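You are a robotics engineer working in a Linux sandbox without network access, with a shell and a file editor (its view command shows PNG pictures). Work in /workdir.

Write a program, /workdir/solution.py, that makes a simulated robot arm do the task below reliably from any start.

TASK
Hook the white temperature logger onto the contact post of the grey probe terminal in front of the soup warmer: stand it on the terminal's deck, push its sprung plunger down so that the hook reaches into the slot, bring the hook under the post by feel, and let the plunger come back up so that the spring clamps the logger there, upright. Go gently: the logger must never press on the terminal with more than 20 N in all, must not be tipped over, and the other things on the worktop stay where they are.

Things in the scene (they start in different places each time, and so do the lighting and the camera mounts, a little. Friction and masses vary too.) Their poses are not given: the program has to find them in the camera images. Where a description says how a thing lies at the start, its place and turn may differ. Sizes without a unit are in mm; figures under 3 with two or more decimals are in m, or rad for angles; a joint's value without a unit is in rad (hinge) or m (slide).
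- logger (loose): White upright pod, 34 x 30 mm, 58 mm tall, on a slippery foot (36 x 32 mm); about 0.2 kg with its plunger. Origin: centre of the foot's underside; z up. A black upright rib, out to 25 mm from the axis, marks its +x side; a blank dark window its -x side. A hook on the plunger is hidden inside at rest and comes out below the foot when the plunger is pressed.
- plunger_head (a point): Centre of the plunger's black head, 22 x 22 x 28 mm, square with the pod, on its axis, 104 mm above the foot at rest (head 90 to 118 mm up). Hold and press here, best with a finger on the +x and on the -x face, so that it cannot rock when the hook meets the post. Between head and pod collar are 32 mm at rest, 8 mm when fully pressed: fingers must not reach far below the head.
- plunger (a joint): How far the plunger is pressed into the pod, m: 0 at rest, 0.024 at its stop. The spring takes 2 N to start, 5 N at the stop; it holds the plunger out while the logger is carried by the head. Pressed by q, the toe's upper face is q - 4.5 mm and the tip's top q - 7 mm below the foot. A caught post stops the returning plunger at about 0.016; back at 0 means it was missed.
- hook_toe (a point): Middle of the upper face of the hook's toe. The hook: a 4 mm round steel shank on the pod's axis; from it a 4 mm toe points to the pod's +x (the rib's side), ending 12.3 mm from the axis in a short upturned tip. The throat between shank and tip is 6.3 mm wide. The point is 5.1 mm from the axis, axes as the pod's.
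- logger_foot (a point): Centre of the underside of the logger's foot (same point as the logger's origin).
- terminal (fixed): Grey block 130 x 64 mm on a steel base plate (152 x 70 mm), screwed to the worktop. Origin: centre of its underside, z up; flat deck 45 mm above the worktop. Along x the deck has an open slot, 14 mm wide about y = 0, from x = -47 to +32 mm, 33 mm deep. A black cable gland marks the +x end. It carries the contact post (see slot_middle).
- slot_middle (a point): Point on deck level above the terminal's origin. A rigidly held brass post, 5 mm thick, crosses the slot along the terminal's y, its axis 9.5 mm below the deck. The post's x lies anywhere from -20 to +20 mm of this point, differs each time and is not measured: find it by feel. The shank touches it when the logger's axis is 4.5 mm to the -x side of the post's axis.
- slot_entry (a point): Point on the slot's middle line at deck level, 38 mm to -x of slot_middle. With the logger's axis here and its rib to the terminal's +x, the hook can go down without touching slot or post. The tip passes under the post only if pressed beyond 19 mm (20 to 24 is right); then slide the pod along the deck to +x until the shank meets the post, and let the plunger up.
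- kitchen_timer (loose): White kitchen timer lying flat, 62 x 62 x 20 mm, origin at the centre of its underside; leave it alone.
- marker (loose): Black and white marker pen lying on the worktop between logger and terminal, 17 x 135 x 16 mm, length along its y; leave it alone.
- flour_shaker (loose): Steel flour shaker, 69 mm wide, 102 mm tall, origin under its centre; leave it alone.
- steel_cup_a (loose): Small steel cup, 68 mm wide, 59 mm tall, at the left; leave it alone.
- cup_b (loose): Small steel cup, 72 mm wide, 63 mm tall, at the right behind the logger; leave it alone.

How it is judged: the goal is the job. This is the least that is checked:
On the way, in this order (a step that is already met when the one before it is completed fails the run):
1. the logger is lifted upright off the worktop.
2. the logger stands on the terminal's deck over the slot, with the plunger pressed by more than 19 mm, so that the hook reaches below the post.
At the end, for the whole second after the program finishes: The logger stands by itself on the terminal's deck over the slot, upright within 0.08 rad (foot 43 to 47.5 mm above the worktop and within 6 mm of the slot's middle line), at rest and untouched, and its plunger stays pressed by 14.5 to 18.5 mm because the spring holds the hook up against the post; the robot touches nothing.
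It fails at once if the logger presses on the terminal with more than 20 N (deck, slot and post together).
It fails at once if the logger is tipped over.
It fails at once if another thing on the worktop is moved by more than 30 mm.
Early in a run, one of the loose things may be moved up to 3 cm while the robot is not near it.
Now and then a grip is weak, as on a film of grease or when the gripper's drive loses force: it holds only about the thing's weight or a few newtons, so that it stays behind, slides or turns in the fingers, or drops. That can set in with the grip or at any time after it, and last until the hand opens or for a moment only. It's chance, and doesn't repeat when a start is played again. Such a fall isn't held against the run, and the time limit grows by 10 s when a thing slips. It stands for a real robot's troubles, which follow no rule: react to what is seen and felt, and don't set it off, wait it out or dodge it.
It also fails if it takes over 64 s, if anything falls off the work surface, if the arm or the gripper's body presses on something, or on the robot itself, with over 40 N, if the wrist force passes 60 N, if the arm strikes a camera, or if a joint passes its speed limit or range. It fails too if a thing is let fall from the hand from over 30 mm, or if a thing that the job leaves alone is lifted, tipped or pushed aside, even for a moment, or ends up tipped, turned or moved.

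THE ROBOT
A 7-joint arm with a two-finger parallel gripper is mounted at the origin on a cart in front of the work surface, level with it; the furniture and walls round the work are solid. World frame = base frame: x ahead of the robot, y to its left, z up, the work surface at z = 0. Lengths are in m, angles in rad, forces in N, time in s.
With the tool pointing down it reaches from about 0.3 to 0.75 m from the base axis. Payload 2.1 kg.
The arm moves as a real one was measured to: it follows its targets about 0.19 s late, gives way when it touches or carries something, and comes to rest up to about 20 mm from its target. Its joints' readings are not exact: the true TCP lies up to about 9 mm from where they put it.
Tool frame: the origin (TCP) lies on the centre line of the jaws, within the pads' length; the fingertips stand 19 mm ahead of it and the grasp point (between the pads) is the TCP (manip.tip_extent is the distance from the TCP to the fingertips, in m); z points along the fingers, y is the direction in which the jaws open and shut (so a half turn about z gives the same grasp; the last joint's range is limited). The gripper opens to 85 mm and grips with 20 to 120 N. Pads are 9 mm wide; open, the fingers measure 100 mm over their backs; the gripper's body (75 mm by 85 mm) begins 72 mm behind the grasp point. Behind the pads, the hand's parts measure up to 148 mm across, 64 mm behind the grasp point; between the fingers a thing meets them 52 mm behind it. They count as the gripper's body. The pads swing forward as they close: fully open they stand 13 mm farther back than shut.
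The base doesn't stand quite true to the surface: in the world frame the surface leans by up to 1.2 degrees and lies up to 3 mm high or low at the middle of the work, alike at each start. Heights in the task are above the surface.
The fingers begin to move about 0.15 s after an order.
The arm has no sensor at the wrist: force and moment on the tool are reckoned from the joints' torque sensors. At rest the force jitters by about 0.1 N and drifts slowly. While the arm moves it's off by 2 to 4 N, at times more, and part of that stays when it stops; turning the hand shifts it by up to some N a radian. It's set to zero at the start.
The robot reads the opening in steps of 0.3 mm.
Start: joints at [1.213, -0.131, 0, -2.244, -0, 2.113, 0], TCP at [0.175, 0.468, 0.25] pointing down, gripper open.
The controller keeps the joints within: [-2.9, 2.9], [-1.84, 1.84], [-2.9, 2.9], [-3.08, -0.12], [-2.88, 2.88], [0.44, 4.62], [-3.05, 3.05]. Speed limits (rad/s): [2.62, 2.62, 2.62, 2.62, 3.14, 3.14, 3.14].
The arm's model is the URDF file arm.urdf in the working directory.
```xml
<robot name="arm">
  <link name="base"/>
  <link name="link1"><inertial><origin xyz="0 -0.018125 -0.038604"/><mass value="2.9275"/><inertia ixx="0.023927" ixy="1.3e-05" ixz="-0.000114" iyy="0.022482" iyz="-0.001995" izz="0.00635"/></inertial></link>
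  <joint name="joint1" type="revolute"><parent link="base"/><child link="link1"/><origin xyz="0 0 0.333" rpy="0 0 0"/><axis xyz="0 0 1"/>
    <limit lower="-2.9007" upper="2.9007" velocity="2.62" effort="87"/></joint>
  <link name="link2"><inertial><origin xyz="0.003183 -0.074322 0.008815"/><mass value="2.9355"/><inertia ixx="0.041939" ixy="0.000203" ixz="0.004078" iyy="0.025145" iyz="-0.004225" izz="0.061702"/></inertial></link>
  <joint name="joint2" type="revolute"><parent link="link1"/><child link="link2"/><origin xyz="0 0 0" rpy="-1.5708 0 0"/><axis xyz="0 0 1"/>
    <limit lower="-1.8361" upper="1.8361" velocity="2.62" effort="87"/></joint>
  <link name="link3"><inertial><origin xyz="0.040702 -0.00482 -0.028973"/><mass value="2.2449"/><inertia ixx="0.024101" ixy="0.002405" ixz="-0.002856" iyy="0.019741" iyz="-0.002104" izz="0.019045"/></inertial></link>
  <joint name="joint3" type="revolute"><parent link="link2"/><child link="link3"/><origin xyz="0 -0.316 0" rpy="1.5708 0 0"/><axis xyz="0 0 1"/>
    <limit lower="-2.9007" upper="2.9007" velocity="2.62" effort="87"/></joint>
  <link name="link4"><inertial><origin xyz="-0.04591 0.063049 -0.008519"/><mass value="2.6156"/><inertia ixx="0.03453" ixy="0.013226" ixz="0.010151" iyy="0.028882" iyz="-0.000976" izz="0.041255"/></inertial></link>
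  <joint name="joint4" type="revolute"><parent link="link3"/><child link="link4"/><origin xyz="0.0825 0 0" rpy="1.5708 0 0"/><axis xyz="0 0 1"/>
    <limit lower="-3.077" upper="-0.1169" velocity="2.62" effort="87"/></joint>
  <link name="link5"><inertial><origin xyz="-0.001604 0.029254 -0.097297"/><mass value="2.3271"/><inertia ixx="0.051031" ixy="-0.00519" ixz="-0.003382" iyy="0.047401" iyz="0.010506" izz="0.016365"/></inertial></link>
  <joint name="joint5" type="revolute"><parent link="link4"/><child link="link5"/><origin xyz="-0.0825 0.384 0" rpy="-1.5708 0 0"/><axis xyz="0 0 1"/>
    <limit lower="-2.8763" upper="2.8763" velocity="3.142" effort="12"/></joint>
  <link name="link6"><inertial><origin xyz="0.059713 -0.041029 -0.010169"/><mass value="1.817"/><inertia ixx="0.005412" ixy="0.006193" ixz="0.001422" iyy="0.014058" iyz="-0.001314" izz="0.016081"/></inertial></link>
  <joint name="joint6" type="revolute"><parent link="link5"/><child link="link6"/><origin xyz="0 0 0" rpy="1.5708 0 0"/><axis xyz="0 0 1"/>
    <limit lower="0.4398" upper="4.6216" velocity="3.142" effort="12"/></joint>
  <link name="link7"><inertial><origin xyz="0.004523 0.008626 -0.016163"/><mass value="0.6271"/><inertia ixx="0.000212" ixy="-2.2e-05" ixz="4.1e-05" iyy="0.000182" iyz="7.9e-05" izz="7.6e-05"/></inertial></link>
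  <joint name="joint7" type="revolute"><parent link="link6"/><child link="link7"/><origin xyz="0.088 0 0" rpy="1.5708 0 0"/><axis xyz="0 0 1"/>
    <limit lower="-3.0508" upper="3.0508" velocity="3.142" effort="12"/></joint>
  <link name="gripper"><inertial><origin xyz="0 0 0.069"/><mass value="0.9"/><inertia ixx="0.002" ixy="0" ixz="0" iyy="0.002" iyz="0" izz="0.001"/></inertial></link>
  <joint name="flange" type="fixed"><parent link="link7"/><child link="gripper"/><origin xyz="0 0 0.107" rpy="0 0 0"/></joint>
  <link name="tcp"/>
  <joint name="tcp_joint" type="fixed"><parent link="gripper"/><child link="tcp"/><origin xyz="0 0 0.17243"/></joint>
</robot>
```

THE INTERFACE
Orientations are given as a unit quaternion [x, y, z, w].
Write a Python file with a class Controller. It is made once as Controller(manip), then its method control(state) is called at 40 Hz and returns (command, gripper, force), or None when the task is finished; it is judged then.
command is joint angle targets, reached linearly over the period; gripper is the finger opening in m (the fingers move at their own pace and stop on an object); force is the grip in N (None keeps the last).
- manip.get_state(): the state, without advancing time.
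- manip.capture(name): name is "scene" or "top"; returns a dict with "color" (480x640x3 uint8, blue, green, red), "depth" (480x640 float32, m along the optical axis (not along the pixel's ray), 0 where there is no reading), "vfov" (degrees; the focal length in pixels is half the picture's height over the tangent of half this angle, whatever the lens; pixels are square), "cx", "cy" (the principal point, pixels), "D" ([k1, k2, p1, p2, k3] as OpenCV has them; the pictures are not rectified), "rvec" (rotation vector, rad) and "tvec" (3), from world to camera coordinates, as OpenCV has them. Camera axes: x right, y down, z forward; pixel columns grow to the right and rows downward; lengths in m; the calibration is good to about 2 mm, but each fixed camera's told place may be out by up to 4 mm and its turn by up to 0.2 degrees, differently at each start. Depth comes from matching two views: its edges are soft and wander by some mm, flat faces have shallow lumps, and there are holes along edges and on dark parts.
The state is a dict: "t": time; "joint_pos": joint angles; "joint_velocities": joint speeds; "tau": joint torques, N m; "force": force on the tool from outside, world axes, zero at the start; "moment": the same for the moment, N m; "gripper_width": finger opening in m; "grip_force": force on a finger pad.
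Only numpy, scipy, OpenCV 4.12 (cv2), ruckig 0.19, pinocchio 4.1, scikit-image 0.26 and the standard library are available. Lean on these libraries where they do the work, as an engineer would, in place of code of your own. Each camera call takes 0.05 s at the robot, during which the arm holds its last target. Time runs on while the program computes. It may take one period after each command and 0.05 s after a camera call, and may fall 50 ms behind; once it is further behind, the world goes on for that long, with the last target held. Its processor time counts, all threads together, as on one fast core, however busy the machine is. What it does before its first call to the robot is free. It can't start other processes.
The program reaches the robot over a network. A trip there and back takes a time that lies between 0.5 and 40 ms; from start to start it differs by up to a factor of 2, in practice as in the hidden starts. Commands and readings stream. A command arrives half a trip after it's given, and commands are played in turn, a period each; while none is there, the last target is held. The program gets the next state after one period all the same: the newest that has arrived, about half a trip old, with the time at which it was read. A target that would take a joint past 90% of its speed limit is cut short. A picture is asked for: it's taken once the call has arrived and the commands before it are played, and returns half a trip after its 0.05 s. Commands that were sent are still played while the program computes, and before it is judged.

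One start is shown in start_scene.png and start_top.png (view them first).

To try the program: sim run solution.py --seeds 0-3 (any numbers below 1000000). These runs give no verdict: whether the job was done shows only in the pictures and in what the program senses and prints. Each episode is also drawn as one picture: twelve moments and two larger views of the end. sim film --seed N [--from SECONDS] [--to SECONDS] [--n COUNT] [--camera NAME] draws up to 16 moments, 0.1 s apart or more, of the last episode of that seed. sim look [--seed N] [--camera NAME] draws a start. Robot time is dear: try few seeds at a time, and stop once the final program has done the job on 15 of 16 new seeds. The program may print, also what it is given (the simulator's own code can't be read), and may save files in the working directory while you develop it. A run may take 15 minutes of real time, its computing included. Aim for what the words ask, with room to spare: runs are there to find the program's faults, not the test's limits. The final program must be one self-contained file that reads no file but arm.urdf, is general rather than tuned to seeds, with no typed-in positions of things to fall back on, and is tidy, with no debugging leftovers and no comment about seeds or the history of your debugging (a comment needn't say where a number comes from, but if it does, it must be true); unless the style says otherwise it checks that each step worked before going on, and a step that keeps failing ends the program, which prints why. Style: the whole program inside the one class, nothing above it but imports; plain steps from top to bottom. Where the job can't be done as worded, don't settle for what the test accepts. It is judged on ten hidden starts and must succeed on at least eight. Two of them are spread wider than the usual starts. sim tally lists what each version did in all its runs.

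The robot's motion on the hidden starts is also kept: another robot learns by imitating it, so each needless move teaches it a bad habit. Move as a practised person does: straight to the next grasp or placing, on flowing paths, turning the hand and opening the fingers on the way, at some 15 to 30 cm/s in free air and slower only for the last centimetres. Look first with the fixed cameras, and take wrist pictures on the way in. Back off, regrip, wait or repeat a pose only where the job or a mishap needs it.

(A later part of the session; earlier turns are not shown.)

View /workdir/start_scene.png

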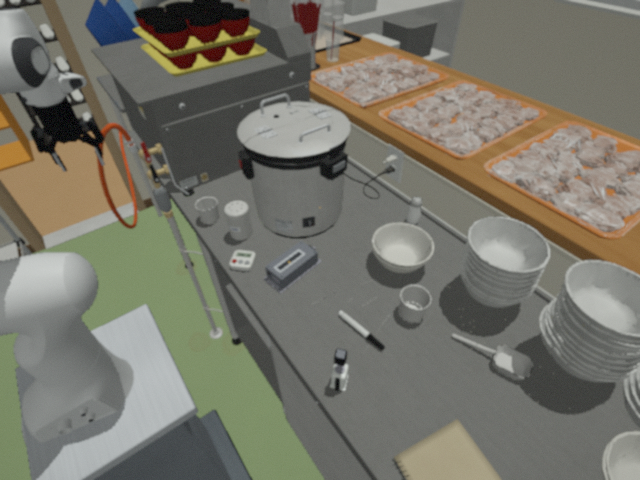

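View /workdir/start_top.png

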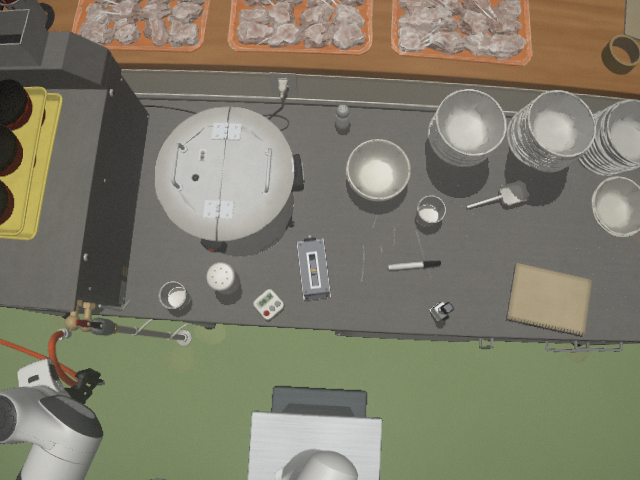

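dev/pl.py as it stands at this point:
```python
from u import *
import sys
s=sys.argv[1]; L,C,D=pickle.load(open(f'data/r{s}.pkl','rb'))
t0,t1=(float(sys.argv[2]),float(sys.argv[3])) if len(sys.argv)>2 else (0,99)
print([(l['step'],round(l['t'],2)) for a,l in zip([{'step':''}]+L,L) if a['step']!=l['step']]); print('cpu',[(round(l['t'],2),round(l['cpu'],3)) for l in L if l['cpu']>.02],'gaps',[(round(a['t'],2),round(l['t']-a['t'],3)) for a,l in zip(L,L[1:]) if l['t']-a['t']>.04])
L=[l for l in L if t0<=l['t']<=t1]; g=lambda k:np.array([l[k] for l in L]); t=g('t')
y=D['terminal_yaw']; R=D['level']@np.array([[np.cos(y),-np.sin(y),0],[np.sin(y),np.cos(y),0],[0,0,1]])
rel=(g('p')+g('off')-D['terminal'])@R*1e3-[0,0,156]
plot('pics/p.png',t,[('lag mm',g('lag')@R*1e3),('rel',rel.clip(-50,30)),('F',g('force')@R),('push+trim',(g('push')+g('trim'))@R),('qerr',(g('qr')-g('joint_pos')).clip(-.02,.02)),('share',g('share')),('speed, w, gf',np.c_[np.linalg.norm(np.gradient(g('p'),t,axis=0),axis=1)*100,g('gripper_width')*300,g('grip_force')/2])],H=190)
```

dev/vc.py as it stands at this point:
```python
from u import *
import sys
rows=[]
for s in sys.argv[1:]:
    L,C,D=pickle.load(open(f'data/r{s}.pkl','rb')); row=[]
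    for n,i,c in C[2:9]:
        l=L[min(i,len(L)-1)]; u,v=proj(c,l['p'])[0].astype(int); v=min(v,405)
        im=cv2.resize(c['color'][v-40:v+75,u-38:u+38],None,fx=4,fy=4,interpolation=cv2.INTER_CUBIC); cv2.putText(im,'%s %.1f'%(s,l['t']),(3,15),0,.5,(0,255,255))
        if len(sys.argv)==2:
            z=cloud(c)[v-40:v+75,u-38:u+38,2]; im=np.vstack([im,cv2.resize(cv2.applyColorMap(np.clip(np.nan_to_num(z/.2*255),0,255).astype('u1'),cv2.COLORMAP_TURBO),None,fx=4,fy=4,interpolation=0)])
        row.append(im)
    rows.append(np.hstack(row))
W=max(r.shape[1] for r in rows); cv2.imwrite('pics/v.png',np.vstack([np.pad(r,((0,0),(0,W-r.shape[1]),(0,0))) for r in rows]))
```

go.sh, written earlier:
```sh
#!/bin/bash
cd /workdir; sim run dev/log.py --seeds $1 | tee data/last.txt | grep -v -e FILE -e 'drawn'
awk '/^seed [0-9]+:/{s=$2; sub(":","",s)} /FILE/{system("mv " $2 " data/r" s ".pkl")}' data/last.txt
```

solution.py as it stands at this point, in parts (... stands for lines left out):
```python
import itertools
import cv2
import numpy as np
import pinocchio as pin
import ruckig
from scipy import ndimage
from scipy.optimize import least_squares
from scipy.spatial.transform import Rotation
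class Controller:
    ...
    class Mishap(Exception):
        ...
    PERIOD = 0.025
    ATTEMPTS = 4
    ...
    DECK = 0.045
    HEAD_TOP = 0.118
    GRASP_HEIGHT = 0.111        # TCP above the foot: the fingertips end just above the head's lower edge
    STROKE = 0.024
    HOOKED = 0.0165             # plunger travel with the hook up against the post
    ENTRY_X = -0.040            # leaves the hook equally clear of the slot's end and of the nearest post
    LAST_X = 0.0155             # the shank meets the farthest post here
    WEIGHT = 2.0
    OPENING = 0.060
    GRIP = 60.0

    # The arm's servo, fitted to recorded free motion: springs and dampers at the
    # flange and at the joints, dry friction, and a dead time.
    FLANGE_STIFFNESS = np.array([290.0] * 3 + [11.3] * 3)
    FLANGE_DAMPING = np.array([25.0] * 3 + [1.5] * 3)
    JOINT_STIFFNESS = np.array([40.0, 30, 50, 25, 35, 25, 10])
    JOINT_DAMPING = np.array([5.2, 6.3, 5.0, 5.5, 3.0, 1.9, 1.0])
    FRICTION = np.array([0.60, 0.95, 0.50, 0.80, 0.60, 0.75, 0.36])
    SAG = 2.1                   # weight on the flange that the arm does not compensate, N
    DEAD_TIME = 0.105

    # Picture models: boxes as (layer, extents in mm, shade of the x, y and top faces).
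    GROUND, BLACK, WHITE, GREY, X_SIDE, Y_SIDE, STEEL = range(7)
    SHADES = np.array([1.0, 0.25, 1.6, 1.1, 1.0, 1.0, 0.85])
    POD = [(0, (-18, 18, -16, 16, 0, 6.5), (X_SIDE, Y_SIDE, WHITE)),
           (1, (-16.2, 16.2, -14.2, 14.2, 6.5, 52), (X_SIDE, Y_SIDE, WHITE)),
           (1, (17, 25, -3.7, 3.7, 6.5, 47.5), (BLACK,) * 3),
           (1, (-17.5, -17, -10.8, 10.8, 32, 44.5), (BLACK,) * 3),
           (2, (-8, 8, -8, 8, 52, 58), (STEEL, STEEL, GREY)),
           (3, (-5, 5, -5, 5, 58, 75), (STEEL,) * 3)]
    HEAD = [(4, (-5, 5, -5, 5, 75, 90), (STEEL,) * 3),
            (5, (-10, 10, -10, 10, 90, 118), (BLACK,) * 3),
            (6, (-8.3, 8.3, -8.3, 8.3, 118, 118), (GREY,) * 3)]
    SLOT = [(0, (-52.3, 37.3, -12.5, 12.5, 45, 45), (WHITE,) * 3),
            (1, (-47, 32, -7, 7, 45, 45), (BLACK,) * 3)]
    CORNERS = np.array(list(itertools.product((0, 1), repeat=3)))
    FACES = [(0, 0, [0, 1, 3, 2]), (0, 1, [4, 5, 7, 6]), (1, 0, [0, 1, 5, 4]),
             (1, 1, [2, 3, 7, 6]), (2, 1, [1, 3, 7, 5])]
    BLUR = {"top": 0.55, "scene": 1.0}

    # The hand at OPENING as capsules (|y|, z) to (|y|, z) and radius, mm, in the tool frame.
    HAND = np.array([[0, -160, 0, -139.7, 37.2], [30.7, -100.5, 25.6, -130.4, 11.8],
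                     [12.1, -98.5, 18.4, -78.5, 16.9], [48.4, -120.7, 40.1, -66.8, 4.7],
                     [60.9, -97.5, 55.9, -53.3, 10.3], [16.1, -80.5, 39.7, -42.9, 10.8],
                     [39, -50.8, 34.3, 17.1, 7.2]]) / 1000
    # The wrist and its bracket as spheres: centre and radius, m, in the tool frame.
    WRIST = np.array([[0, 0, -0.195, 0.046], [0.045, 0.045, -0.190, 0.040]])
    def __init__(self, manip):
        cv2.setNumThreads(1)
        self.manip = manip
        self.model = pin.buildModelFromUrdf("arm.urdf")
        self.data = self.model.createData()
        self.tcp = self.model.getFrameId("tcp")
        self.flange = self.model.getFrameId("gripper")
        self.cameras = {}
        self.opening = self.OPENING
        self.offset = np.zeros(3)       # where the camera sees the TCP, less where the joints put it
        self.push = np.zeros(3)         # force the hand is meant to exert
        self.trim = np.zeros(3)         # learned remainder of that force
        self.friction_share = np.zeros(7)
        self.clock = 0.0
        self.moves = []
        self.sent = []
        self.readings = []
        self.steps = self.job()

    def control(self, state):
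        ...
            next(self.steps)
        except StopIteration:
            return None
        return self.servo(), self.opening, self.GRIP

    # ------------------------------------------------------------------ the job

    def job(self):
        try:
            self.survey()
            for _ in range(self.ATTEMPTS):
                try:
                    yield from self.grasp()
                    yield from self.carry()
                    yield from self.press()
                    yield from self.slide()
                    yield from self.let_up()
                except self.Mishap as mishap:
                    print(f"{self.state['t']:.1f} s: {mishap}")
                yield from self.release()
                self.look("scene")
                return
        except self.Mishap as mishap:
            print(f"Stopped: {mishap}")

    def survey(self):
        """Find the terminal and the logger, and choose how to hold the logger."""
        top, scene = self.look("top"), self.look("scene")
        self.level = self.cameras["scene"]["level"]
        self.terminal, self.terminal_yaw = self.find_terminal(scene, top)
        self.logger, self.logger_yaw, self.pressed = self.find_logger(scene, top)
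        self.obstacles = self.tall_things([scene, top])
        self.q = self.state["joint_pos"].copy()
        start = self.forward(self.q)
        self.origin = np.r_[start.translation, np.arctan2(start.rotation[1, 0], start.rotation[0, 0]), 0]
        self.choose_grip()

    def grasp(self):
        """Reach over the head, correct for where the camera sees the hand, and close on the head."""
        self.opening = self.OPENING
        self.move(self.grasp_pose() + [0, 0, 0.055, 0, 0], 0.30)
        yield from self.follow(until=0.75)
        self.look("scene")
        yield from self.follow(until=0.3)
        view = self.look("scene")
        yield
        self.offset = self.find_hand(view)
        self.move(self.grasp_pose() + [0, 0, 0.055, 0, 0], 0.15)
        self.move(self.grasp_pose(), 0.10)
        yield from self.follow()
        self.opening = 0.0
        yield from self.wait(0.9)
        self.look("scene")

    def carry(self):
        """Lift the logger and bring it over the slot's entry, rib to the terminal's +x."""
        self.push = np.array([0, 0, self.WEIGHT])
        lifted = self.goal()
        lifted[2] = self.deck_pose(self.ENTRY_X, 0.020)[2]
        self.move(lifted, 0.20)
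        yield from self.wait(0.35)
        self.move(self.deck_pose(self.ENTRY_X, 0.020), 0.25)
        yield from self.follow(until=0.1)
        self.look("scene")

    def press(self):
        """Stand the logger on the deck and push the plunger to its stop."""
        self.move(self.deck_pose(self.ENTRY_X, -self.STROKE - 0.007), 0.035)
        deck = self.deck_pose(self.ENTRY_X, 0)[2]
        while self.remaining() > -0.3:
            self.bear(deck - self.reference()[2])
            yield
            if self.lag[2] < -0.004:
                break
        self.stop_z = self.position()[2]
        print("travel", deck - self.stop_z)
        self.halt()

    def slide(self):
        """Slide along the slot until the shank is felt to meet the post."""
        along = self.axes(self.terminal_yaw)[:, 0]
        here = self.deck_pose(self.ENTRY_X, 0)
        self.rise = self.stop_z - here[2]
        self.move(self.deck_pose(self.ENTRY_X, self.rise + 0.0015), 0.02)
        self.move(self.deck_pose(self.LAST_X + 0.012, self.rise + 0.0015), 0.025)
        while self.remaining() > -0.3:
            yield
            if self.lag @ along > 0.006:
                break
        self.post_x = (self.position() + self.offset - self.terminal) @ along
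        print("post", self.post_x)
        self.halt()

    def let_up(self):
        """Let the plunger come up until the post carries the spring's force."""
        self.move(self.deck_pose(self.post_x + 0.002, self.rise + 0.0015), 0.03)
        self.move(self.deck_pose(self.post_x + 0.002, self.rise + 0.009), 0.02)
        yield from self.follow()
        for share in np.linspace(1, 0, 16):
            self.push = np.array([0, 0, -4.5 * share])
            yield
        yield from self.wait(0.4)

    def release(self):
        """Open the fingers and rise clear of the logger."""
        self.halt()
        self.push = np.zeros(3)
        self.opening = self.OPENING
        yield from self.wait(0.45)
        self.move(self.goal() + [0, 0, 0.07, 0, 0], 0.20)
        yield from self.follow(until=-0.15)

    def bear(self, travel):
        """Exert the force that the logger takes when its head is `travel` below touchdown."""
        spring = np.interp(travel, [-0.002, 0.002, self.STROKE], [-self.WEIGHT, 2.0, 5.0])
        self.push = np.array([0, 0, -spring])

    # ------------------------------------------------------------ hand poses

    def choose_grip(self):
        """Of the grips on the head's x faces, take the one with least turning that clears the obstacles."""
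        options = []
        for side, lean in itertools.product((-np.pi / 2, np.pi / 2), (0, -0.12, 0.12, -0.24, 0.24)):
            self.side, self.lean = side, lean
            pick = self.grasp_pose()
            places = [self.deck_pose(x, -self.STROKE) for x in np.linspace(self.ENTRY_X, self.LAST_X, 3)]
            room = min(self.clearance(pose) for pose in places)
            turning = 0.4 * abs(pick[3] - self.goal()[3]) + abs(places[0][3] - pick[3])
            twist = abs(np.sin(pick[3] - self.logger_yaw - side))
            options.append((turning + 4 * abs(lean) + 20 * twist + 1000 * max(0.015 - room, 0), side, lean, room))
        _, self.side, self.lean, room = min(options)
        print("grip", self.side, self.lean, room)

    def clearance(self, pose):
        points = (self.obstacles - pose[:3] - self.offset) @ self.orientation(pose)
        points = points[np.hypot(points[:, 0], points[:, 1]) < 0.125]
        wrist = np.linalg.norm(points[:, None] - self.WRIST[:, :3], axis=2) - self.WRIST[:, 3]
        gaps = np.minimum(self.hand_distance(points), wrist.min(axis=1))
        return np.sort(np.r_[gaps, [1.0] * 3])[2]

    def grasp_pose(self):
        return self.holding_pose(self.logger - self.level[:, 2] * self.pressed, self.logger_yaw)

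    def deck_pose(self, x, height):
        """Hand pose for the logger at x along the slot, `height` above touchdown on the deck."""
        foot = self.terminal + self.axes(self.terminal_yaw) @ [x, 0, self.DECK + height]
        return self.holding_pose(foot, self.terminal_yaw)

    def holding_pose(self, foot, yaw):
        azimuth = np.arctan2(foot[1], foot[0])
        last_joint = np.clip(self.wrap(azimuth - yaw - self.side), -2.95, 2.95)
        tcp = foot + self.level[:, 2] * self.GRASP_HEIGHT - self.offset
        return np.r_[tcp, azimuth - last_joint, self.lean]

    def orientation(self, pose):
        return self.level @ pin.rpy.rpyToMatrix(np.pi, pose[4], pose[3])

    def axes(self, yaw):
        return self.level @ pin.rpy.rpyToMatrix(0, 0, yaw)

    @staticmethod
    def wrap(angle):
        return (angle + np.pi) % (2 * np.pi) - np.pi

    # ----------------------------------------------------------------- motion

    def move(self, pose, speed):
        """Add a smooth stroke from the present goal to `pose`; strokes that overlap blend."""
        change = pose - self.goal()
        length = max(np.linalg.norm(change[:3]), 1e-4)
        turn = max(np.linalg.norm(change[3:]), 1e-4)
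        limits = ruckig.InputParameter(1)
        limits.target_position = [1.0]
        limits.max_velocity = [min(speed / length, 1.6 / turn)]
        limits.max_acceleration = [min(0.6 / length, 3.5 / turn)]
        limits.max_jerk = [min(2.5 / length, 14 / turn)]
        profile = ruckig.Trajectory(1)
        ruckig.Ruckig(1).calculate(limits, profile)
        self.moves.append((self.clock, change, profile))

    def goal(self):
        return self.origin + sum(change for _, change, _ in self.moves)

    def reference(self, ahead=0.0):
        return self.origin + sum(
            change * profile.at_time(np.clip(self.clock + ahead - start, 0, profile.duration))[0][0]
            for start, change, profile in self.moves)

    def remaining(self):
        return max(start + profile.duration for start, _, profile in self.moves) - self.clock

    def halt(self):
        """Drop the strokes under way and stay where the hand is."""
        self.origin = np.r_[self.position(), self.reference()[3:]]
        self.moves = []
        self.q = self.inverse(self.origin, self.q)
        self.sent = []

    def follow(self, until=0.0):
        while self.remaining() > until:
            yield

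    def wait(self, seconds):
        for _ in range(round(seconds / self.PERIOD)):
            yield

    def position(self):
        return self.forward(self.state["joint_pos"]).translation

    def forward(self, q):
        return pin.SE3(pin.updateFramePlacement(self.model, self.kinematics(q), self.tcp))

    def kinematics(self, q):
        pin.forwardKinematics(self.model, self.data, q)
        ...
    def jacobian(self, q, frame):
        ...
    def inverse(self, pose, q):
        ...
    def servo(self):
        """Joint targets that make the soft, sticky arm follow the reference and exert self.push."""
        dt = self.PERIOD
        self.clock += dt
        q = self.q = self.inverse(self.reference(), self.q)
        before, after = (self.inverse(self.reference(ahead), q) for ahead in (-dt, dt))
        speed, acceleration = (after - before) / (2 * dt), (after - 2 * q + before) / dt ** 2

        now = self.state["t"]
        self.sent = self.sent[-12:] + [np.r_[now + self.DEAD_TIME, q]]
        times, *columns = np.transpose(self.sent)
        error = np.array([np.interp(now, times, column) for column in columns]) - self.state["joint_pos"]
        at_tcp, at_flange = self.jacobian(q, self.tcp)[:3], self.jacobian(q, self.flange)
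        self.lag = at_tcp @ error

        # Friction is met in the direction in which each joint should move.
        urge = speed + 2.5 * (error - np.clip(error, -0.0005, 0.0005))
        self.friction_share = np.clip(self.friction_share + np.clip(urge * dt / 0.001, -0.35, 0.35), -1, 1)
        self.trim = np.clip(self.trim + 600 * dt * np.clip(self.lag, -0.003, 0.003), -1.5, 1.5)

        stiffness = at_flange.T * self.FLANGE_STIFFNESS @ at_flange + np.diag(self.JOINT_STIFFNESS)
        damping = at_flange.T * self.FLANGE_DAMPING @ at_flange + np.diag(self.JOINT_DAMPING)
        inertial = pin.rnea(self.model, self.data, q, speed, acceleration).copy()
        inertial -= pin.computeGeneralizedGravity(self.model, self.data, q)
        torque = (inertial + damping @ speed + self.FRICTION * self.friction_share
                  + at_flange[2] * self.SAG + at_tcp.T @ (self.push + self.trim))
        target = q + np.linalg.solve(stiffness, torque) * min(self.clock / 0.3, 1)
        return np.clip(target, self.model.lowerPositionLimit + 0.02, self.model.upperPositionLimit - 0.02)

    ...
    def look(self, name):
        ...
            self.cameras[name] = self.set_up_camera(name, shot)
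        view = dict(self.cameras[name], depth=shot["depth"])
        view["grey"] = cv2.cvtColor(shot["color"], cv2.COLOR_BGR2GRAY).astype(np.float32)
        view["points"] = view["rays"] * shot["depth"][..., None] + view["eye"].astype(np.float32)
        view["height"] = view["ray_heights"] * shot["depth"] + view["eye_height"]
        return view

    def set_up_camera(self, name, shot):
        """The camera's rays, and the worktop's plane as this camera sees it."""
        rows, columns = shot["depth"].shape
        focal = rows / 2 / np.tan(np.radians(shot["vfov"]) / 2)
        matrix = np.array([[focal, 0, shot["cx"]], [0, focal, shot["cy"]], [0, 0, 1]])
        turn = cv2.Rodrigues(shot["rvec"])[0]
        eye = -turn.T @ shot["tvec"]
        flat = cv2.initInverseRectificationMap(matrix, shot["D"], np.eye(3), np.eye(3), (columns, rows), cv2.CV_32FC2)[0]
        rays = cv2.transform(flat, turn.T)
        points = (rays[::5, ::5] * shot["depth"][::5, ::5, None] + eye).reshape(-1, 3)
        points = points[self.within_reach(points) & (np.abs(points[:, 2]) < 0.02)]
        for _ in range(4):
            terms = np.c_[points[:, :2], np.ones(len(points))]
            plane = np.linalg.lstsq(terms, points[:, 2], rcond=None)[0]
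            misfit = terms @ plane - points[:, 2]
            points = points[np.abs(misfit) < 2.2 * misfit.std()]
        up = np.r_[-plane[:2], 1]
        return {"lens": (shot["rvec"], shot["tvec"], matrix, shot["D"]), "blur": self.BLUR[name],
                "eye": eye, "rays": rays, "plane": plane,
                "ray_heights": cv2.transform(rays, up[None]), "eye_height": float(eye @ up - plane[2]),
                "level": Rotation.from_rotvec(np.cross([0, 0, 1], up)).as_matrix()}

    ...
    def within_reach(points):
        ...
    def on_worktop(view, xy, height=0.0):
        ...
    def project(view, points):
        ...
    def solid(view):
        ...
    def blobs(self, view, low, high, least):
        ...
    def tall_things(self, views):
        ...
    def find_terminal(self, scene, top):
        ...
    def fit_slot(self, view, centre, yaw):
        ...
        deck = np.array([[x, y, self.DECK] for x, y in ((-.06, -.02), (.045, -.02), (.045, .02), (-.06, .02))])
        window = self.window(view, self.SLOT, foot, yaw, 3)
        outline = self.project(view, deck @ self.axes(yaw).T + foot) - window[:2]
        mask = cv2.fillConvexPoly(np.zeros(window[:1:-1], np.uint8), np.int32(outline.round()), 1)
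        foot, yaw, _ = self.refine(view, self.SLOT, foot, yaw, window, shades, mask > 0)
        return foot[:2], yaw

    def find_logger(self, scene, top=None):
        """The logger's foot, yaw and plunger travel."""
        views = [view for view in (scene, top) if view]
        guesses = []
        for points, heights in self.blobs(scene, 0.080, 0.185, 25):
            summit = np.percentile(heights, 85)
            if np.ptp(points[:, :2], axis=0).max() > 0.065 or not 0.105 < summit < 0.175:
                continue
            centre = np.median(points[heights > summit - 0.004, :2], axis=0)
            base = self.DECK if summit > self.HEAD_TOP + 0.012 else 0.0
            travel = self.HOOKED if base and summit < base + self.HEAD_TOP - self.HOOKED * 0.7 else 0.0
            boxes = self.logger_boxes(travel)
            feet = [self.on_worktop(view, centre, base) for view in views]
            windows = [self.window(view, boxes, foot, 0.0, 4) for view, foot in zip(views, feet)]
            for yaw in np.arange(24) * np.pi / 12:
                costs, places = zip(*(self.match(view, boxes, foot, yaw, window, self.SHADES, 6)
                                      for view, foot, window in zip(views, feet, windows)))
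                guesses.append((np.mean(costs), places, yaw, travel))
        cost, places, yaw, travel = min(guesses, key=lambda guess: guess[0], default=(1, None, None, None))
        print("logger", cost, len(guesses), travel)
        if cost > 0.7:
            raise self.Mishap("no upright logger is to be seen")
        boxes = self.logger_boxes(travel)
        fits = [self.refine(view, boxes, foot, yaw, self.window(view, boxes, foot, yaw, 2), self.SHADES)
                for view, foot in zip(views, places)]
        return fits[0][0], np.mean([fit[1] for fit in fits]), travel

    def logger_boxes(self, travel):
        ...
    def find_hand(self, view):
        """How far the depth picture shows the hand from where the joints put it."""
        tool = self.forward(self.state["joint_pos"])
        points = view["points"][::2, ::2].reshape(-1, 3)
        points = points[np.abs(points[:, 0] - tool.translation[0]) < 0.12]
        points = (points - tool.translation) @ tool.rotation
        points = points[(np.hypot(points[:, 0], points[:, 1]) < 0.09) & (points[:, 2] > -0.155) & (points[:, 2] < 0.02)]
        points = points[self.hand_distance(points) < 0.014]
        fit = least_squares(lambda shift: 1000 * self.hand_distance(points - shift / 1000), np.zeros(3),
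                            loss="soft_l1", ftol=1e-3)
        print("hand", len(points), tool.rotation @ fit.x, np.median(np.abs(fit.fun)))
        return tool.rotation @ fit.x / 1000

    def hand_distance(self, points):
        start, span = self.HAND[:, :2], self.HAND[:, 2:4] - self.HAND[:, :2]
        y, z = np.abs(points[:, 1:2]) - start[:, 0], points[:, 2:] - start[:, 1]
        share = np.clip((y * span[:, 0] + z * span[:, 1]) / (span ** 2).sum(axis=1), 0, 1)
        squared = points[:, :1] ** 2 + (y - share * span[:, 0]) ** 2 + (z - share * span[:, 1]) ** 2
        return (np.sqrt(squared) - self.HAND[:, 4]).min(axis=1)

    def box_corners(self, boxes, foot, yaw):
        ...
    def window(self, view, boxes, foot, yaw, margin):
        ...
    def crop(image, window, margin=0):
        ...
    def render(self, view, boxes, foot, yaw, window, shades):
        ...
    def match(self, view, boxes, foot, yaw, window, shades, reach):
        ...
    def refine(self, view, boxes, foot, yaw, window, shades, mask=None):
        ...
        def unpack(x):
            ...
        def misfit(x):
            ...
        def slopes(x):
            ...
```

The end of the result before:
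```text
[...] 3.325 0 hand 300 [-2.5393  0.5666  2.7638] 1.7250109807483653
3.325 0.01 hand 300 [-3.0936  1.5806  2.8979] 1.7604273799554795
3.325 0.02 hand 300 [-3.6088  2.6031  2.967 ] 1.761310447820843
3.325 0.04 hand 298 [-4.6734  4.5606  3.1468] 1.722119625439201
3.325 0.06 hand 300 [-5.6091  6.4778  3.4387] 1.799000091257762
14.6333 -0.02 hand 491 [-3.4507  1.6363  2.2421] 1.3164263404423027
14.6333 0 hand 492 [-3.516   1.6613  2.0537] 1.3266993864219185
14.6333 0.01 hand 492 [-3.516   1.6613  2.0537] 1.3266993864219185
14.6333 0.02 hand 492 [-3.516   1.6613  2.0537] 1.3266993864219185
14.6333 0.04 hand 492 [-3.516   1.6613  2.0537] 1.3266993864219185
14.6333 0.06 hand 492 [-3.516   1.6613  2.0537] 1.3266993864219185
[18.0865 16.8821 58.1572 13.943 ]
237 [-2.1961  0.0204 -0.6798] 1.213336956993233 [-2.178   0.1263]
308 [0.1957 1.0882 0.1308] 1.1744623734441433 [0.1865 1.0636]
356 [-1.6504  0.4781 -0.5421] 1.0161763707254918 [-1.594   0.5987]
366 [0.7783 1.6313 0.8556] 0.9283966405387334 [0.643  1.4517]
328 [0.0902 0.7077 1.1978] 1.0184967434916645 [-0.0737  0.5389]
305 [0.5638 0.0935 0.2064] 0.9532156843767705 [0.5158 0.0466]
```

```bash
cd /workdir; python3 - <<'E'
s=open('solution.py').read()
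a=s.index("    def job(self):"); b=s.index("    # ------------------------------------------------------------ hand poses")
s=s[:a]+'''    def job(self):
        try:
            self.survey()
            for _ in range(self.ATTEMPTS):
                caught = False
                try:
                    yield from self.grasp()
                    if not self.pressed:
                        yield from self.carry()
                    yield from self.press()
                    yield from self.slide()
                    caught = yield from self.let_up()
                except self.Mishap as mishap:
                    print(f"{self.state['t']:.1f} s: {mishap}")
                    yield from self.recover()
                yield from self.release()
                yield from self.inspect()
                if caught and self.pressed:
                    print("The logger is hooked onto the post.")
                    return
                print(f"{self.state['t']:.1f} s: the logger is not safely hooked")
                self.choose_grip()
            print(f"Stopped: no success in {self.ATTEMPTS} attempts")
        except self.Mishap as mishap:
            print(f"Stopped: {mishap}")

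    def survey(self):
        """Find the terminal and the logger, and choose how to hold the logger."""
        top, scene = self.look("top"), self.look("scene")
        self.level = scene["level"]
        self.q = self.state["joint_pos"].copy()
        start = self.forward(self.q)
        self.origin = np.r_[start.translation, np.arctan2(start.rotation[1, 0], start.rotation[0, 0]), 0]
        self.terminal, self.terminal_yaw = self.find_terminal(scene, top)
        self.logger, self.logger_yaw, self.pressed = self.find_logger([scene, top])
        self.obstacles = self.tall_things([scene, top])
        self.choose_grip()

    def grasp(self):
        """Reach over the head, correct for where the camera sees hand and logger, and close on the head."""
        self.opening = self.OPENING
        above = np.array([0, 0, self.HOVER, 0, 0])
        self.move(self.grasp_pose() + above, 0.30)
        yield from self.follow(until=0.4)
        view = yield from self.glance()
        self.offset = self.find_hand(view)
        shift = self.find_pod(view, self.logger, self.logger_yaw)
        if shift is None or np.linalg.norm(shift) > 0.004:
            self.logger, self.logger_yaw, self.pressed = self.find_logger([view], near=self.logger)
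        self.carry_height = self.free_height(view)
        correction = np.linalg.norm((self.grasp_pose() + above - self.goal()) * [1, 1, 1, 0.05, 0])
        self.move(self.grasp_pose() + above, 0.15)
        if correction > 0.012:
            yield from self.follow(until=0.5)
        self.move(self.grasp_pose(), 0.12)
        yield from self.follow(until=0.1)

        self.opening = 0.0
        for _ in range(40):
            yield
            if self.state["grip_force"] > 0.3 * self.GRIP:
                break
        if not self.holding():
            raise self.Mishap("the fingers did not close on the head")

    def carry(self):
        """Lift the logger and bring it over the slot's entry, rib to the terminal's +x."""
        self.push = np.array([0, 0, self.WEIGHT])
        above = self.deck_pose(self.ENTRY_X, self.carry_height - self.DECK)
        lifted = self.goal()
        lifted[2] = above[2]
        self.move(lifted, 0.20)
        yield from self.while_holding(self.follow(until=0.55))
        self.move(above, 0.25)
        yield from self.while_holding(self.follow(until=0.3))

        view = yield from self.glance()
        grip = self.holding_pose(np.zeros(3), 0.0)
        turn = view["hand"].rotation @ pin.rpy.rpyToMatrix(np.pi, self.lean, self.side).T
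        foot = view["hand"].translation + self.offset - turn[:, 2] * self.GRASP_HEIGHT
        shift = self.find_pod(view, foot, np.arctan2(turn[1, 0], turn[0, 0]))
        if shift is None:
            raise self.Mishap("the logger is not to be seen in the hand")
        self.offset = self.offset + shift
        self.move(self.deck_pose(self.ENTRY_X, self.carry_height - self.DECK), 0.10)

    def press(self):
        """Stand the logger on the deck and push the plunger down until its stop is felt."""
        self.slot_x = self.in_terminal(self.logger)[0] if self.pressed else self.ENTRY_X
        self.move(self.deck_pose(self.slot_x, -self.STROKE + 0.004), 0.04)
        self.on_deck, creeping, unloaded = True, False, None
        while self.remaining() > -0.3:
            if not creeping and self.remaining() < 0.2:
                self.move(self.deck_pose(self.slot_x, -self.STROKE - 0.007), 0.015)
                creeping = True
            travel = self.travel(self.position())
            if travel < -0.003 or unloaded is None:
                unloaded = self.felt(6)[2] + (0 if self.pressed else self.WEIGHT)
            self.bear(self.travel(self.reference()))
            yield
            load = self.felt(2)[2] - unloaded
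            if self.lag[2] < -0.0045 or (self.lag[2] < -0.0015 and load > 6.5):
                break
        else:
            raise self.Mishap("the plunger's stop was not felt: the fingers slid on the head")
        self.halt()
        travel = self.travel(self.position())
        print("travel", travel, load)
        if travel < self.STROKE - 0.005:
            raise self.Mishap("the hook did not go down into the slot")
        self.offset[2] += travel - self.STROKE

    def slide(self):
        """Slide along the slot, the plunger just off its stop, until the shank is felt to meet the post."""
        along = self.axes(self.terminal_yaw)[:, 0]
        height = 0.001 - self.STROKE
        self.bear(-height)
        self.move(self.deck_pose(self.slot_x, height), 0.02)
        self.move(self.deck_pose(self.LAST_X + 0.015, height), 0.022)
        drag = [self.felt(3) @ -along]
        while self.remaining() > -0.3:
            yield
            drag.append(self.felt(2) @ -along)
            resistance = drag[-1] - np.median(drag[-24:][:12])
            if self.lag @ along > 0.008 or (self.lag @ along > 0.003 and resistance > 2.5):
                break
            if self.lag[2] > 0.004:
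                raise self.Mishap("the plunger no longer pushes back: the fingers slid on the head")
        else:
            raise self.Mishap("the post was not felt")
        self.halt()
        self.slot_x = self.in_terminal(self.position() + self.offset)[0]
        print("post", self.slot_x, resistance)
        self.origin[:3] += 0.002 * along

    def let_up(self):
        """Let the plunger come up until something takes its force; True if that is the post."""
        self.move(self.goal() + [0, 0, max(self.travel(self.goal()), 0), 0, 0], 0.018)
        slack = max(self.lag[2], 0)
        while self.remaining() > -0.1 and self.lag[2] < slack + 0.003:
            self.bear(self.travel(self.reference()))
            yield
        self.halt()
        travel = self.travel(self.position())
        print("held at", travel)
        push, trim = self.push, self.trim
        for share in np.linspace(1, 0, 8):
            self.push, self.trim = push * share, trim * share
            yield
        self.on_deck = False
        return -0.004 < travel - self.HOOKED < 0.002

    def recover(self):
        """Come to rest, and take the load off the plunger if the logger stands on the deck."""
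        if self.on_deck:
            self.halt()
            yield from self.let_up()
        else:
            for self.pace in np.linspace(1, 0, 14):
                yield
            self.halt(self.reference())

    def release(self):
        """Open the fingers and rise clear of the head."""
        self.push = np.zeros(3)
        self.opening = self.OPENING
        for _ in range(40):
            yield
            if self.state["gripper_width"] > 0.034:
                break
        self.move(self.goal() + [0, 0, self.HOVER, 0, 0], 0.20)
        yield from self.follow()

    def inspect(self):
        """See where the logger stands and whether its plunger stays pressed."""
        view = yield from self.glance()
        self.logger, self.logger_yaw, self.pressed = self.find_logger([view])

    def holding(self):
        return 0.015 < self.state["gripper_width"] < 0.027

    def while_holding(self, steps):
        for _ in steps:
            if not self.holding():
                raise self.Mishap("the logger slipped out of the fingers")
            yield

    def felt(self, count):
        return np.mean([reading["force"] for reading in self.readings[-count:]], axis=0)

    def travel(self, tcp):
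        """How far the hand is below the height at which the logger touches the deck."""
        return self.DECK + self.GRASP_HEIGHT - self.in_terminal(tcp[:3] + self.offset)[2]

    def in_terminal(self, point):
        return (point - self.terminal) @ self.axes(self.terminal_yaw)

    def bear(self, travel):
        """Exert the force that the logger takes with its head `travel` below touchdown."""
        self.push = np.array([0, 0, -np.interp(travel, [-0.002, 0.002, self.STROKE], [-self.WEIGHT, 2.0, 5.0])])

'''+s[b:]
s=s.replace("        grip = self.holding_pose(np.zeros(3), 0.0)\n","")
s=s.replace("    OPENING = 0.060\n","    HOVER = 0.060               # TCP above the grasp before coming down and after letting go\n    OPENING = 0.060\n")
s=s.replace("        self.clock = 0.0\n","        self.on_deck = False\n        self.clock = 0.0\n        self.pace = 1.0\n")
s=s.replace("self.clock += dt\n","self.clock += dt * self.pace\n").replace("self.reference(ahead), q) for","self.reference(ahead * self.pace), q) for")
s=s.replace('''    def halt(self):
        """Drop the strokes under way and stay where the hand is."""
        self.origin = np.r_[self.position(), self.reference()[3:]]
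        self.moves = []
''','''    def halt(self, pose=None):
        """Drop the strokes under way and stay at `pose`, or else where the hand is."""
        self.origin = np.r_[self.position(), self.reference()[3:]] if pose is None else pose
        self.moves, self.pace, self.lag = [], 1.0, np.zeros(3)
''')
s=s.replace("return max(start + profile.duration for start, _, profile in self.moves) - self.clock","return max(start + profile.duration for start, _, profile in self.moves) - self.clock")
s=s.replace('''    def wait(self, seconds):
        for _ in range(round(seconds / self.PERIOD)):
            yield

''','')
s=s.replace('''    def set_up_camera(''','''    def glance(self):
        """A scene picture taken on the move, with the hand's pose at that instant."""
        view = self.look("scene")
        yield
        before, after = self.readings[-2:]
        share = np.clip(1 - self.PICTURE_AGE / (after["t"] - before["t"]), 0, 0.4)
        view["hand"] = self.forward((1 - share) * before["joint_pos"] + share * after["joint_pos"])
        return view

    def set_up_camera(''')
s=s.replace("    DEAD_TIME = 0.105\n","    DEAD_TIME = 0.105\n    PICTURE_AGE = 0.073         # from a picture to the next state\n")
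s=s.replace('''    def find_logger(self, scene, top=None):
        """The logger's foot, yaw and plunger travel."""
        views = [view for view in (scene, top) if view]
''','''    def find_logger(self, views, near=None):
        """The logger's foot, yaw and plunger travel; the first view gives the place."""
''').replace("self.blobs(scene, 0.080, 0.185, 25)","self.blobs(views[0], 0.080, 0.178, 25)")
s=s.replace('''            base = self.DECK if summit >''','''            if near is not None and np.linalg.norm(centre - near[:2]) > 0.06:
                continue
            print("summit", summit)
            base = self.DECK if summit >''')
s=s.replace('''        tool = self.forward(self.state["joint_pos"])
        points = view''','''        tool = view["hand"]
        points = view''')
s=s.replace('''    def hand_distance(''','''    def find_pod(self, view, foot, yaw):
        """How far the depth picture shows the pod from `foot`; None if it is not there."""
        axes = self.axes(yaw)
        left, top, width, height = self.window(view, self.POD, foot, yaw, 10)
        near = (view["points"][top:top + height, left:left + width].reshape(-1, 3) - foot) @ axes * 1000

        def distance(points):
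            beyond = np.abs(points) - self.POD_CORE
            return np.linalg.norm(np.maximum(beyond, 0), axis=1) + np.minimum(beyond.max(axis=1), 0) - self.POD_ROUNDING

        shift = np.zeros(3)
        for _ in range(2):
            x, y, z = (near - shift).T
            off_rib = (x < 12) | (np.abs(y) > 9)
            points = near[(np.hypot(x, y) < 28) & (z > 10) & (z < 68) & off_rib]
            if len(points) < 100:
                return None
            fit = least_squares(lambda shift: distance(points - shift), shift, loss="soft_l1", ftol=1e-3)
            shift = fit.x
        print("pod", len(points), shift, np.median(np.abs(fit.fun)))
        return axes @ shift / 1000 if np.median(np.abs(fit.fun)) < 2.5 else None

    def free_height(self, view):
        """Height above the worktop at which the foot clears the deck and all that lies on the way there."""
        seen = (self.solid(view) & (view["height"] > self.DECK) & (view["height"] < 0.11))[::2, ::2]
        points = view["points"][::2, ::2][seen, :2] - self.logger[:2]
        way = self.deck_pose(self.ENTRY_X, 0)[:2] - self.logger[:2]
        aside = points - np.clip(points @ way / (way @ way), 0, 1)[:, None] * way
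        in_way = (np.linalg.norm(aside, axis=1) < 0.04) & (np.linalg.norm(points, axis=1) > 0.04)
        return np.sort(np.r_[view["height"][::2, ::2][seen][in_way], [self.DECK] * 5])[-5] + 0.014

    def hand_distance(''')
s=s.replace("    # The hand at OPENING","    # The pod as the depth picture shows it: a box (half sizes about the foot) with rounded edges, mm.\n    POD_CORE = np.array([4.1, 2.9, 44.2])\n    POD_ROUNDING = 13.9\n    # The hand at OPENING")
open('solution.py','w').write(s)
E
dev/go.sh 0-1; python3 dev/pl.py 0 3 99; python3 dev/vc.py 0 1
```

View /workdir/pics/p.png

View /workdir/pics/v.png

```text
seed 0: ran (27.97 s, 0.28 s of it while the program computed)
  peaks (forces smoothed over 0.04 s; joint_speed as a share of its limit): {'wrist_N': 11.03, 'joint_speed': 0.46}
  printed:
    summit 0.11483681
    summit 0.11681646
    logger 0.2148188352584839 48 0.0
    grip 1.5707963267948966 0 1.0
    hand 317 [-2.92573682  2.20269513  2.04331879] 1.6114081159493767
    pod 249 [ 1.5727251  -0.45037737  0.43999049] 1.1670638867009
    5.1 s: the fingers did not close on the head
    summit 0.142211
    summit 0.11695774
    logger 0.371337890625 48 0.0
    6.9 s: the logger is not safely hooked
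    grip 1.5707963267948966 0 1.0
    hand 315 [-2.43524475  1.71532829  1.29906513] 1.6828170674331768
    pod 271 [ 2.14575007  1.25199853 -0.59517326] 1.0113282509141026
    pod 302 [-5.90138813  4.9957294   1.34806415] 1.18007881238968
    travel 0.02325044392890574 9.684575966727158
    post 0.012774417224250083 2.6036242128905633
    held at 0.021756521538406903
    summit 0.10598008
    summit 0.12252646
    summit 0.14031829
    logger 0.2994033694267273 72 0.0165
    17.2 s: the logger is not safely hooked
    grip 1.5707963267948966 0 1.0
    hand 437 [-3.7064787   1.16448648  3.6082292 ] 1.3881539703481174
    pod 277 [-0.64868117 -0.44484494  1.76106306] 1.089668912077535
    travel 0.024545510763691103 7.629293528740471
    post 0.013196148708894854 2.736424324514229
    held at 0.023311560643817647
    summit 0.124119736
    summit 0.13402608
    logger 0.294899046421051 48 0.0165
    21.9 s: the logger is not safely hooked
    grip 1.5707963267948966 0 1.0
    hand 426 [-4.00427795  1.34771348  3.02072417] 1.3455455726352283
    pod 289 [ 0.30347493 -1.24502693  2.29317858] 1.1397276906549259
    travel 0.02458125050850013 7.9217638167568145
    post 0.012723269135643086 2.858815178729162
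    held at 0.02335197833885641
    summit 0.1421287
    summit 0.13594414
    logger 0.3030749559402466 48 0.0165
    26.6 s: the logger is not safely hooked
    grip 1.5707963267948966 0 1.0
    Stopped: no success in 4 attempts
seed 1: ran (14.07 s, 0.29 s of it while the program computed)
  peaks (forces smoothed over 0.04 s; joint_speed as a share of its limit): {'wrist_N': 9.92, 'joint_speed': 0.33}
  printed:
    summit 0.11858081
    summit 0.11939591
    logger 0.31008678674697876 48 0.0
    grip -1.5707963267948966 0 0.024690101573134202
    hand 221 [-1.05842115  4.22229842 -3.0060748 ] 1.3684120481595201
    pod 137 [-1.1326276  -4.79145183 58.98872185] 3.404118183311711
    summit 0.11686754
    logger 0.3145427107810974 24 0.0
    pod 299 [-2.85155736 -3.50081138  0.43621144] 1.0674228458263944
    travel 0.025753356534112842 10.076052088583243
    post -0.010855413311598542 2.622330572011559
    held at 0.015453089083919319
    summit 0.17352939
    summit 0.14437568
    summit 0.14169113
    logger 0.23214858770370483 72 0.0165
    The logger is hooked onto the post.
2 run
[('grasp', 0.0), ('recover', 5.12), ('release', 5.47), ('inspect', 6.79), ('grasp', 6.88), ('carry', 8.49), ('press', 11.0), ('slide', 12.47), ('let_up', 15.25), ('release', 15.88), ('inspect', 17.07), ('grasp', 17.16), ('press', 18.62), ('slide', 19.42), ('let_up', 20.02), ('release', 20.59), ('inspect', 21.79), ('grasp', 21.88), ('press', 23.37), ('slide', 24.22), ('let_up', 24.74), ('release', 25.32), ('inspect', 26.52)]
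cpu [(0.0, 0.315), (6.88, 0.066), (17.16, 0.078), (21.88, 0.059)] gaps [(0.0, 0.333), (3.18, 0.083), (6.79, 0.083), (7.1, 0.092), (10.92, 0.083), (17.07, 0.083), (17.23, 0.083), (21.79, 0.092), (21.98, 0.083)]
```

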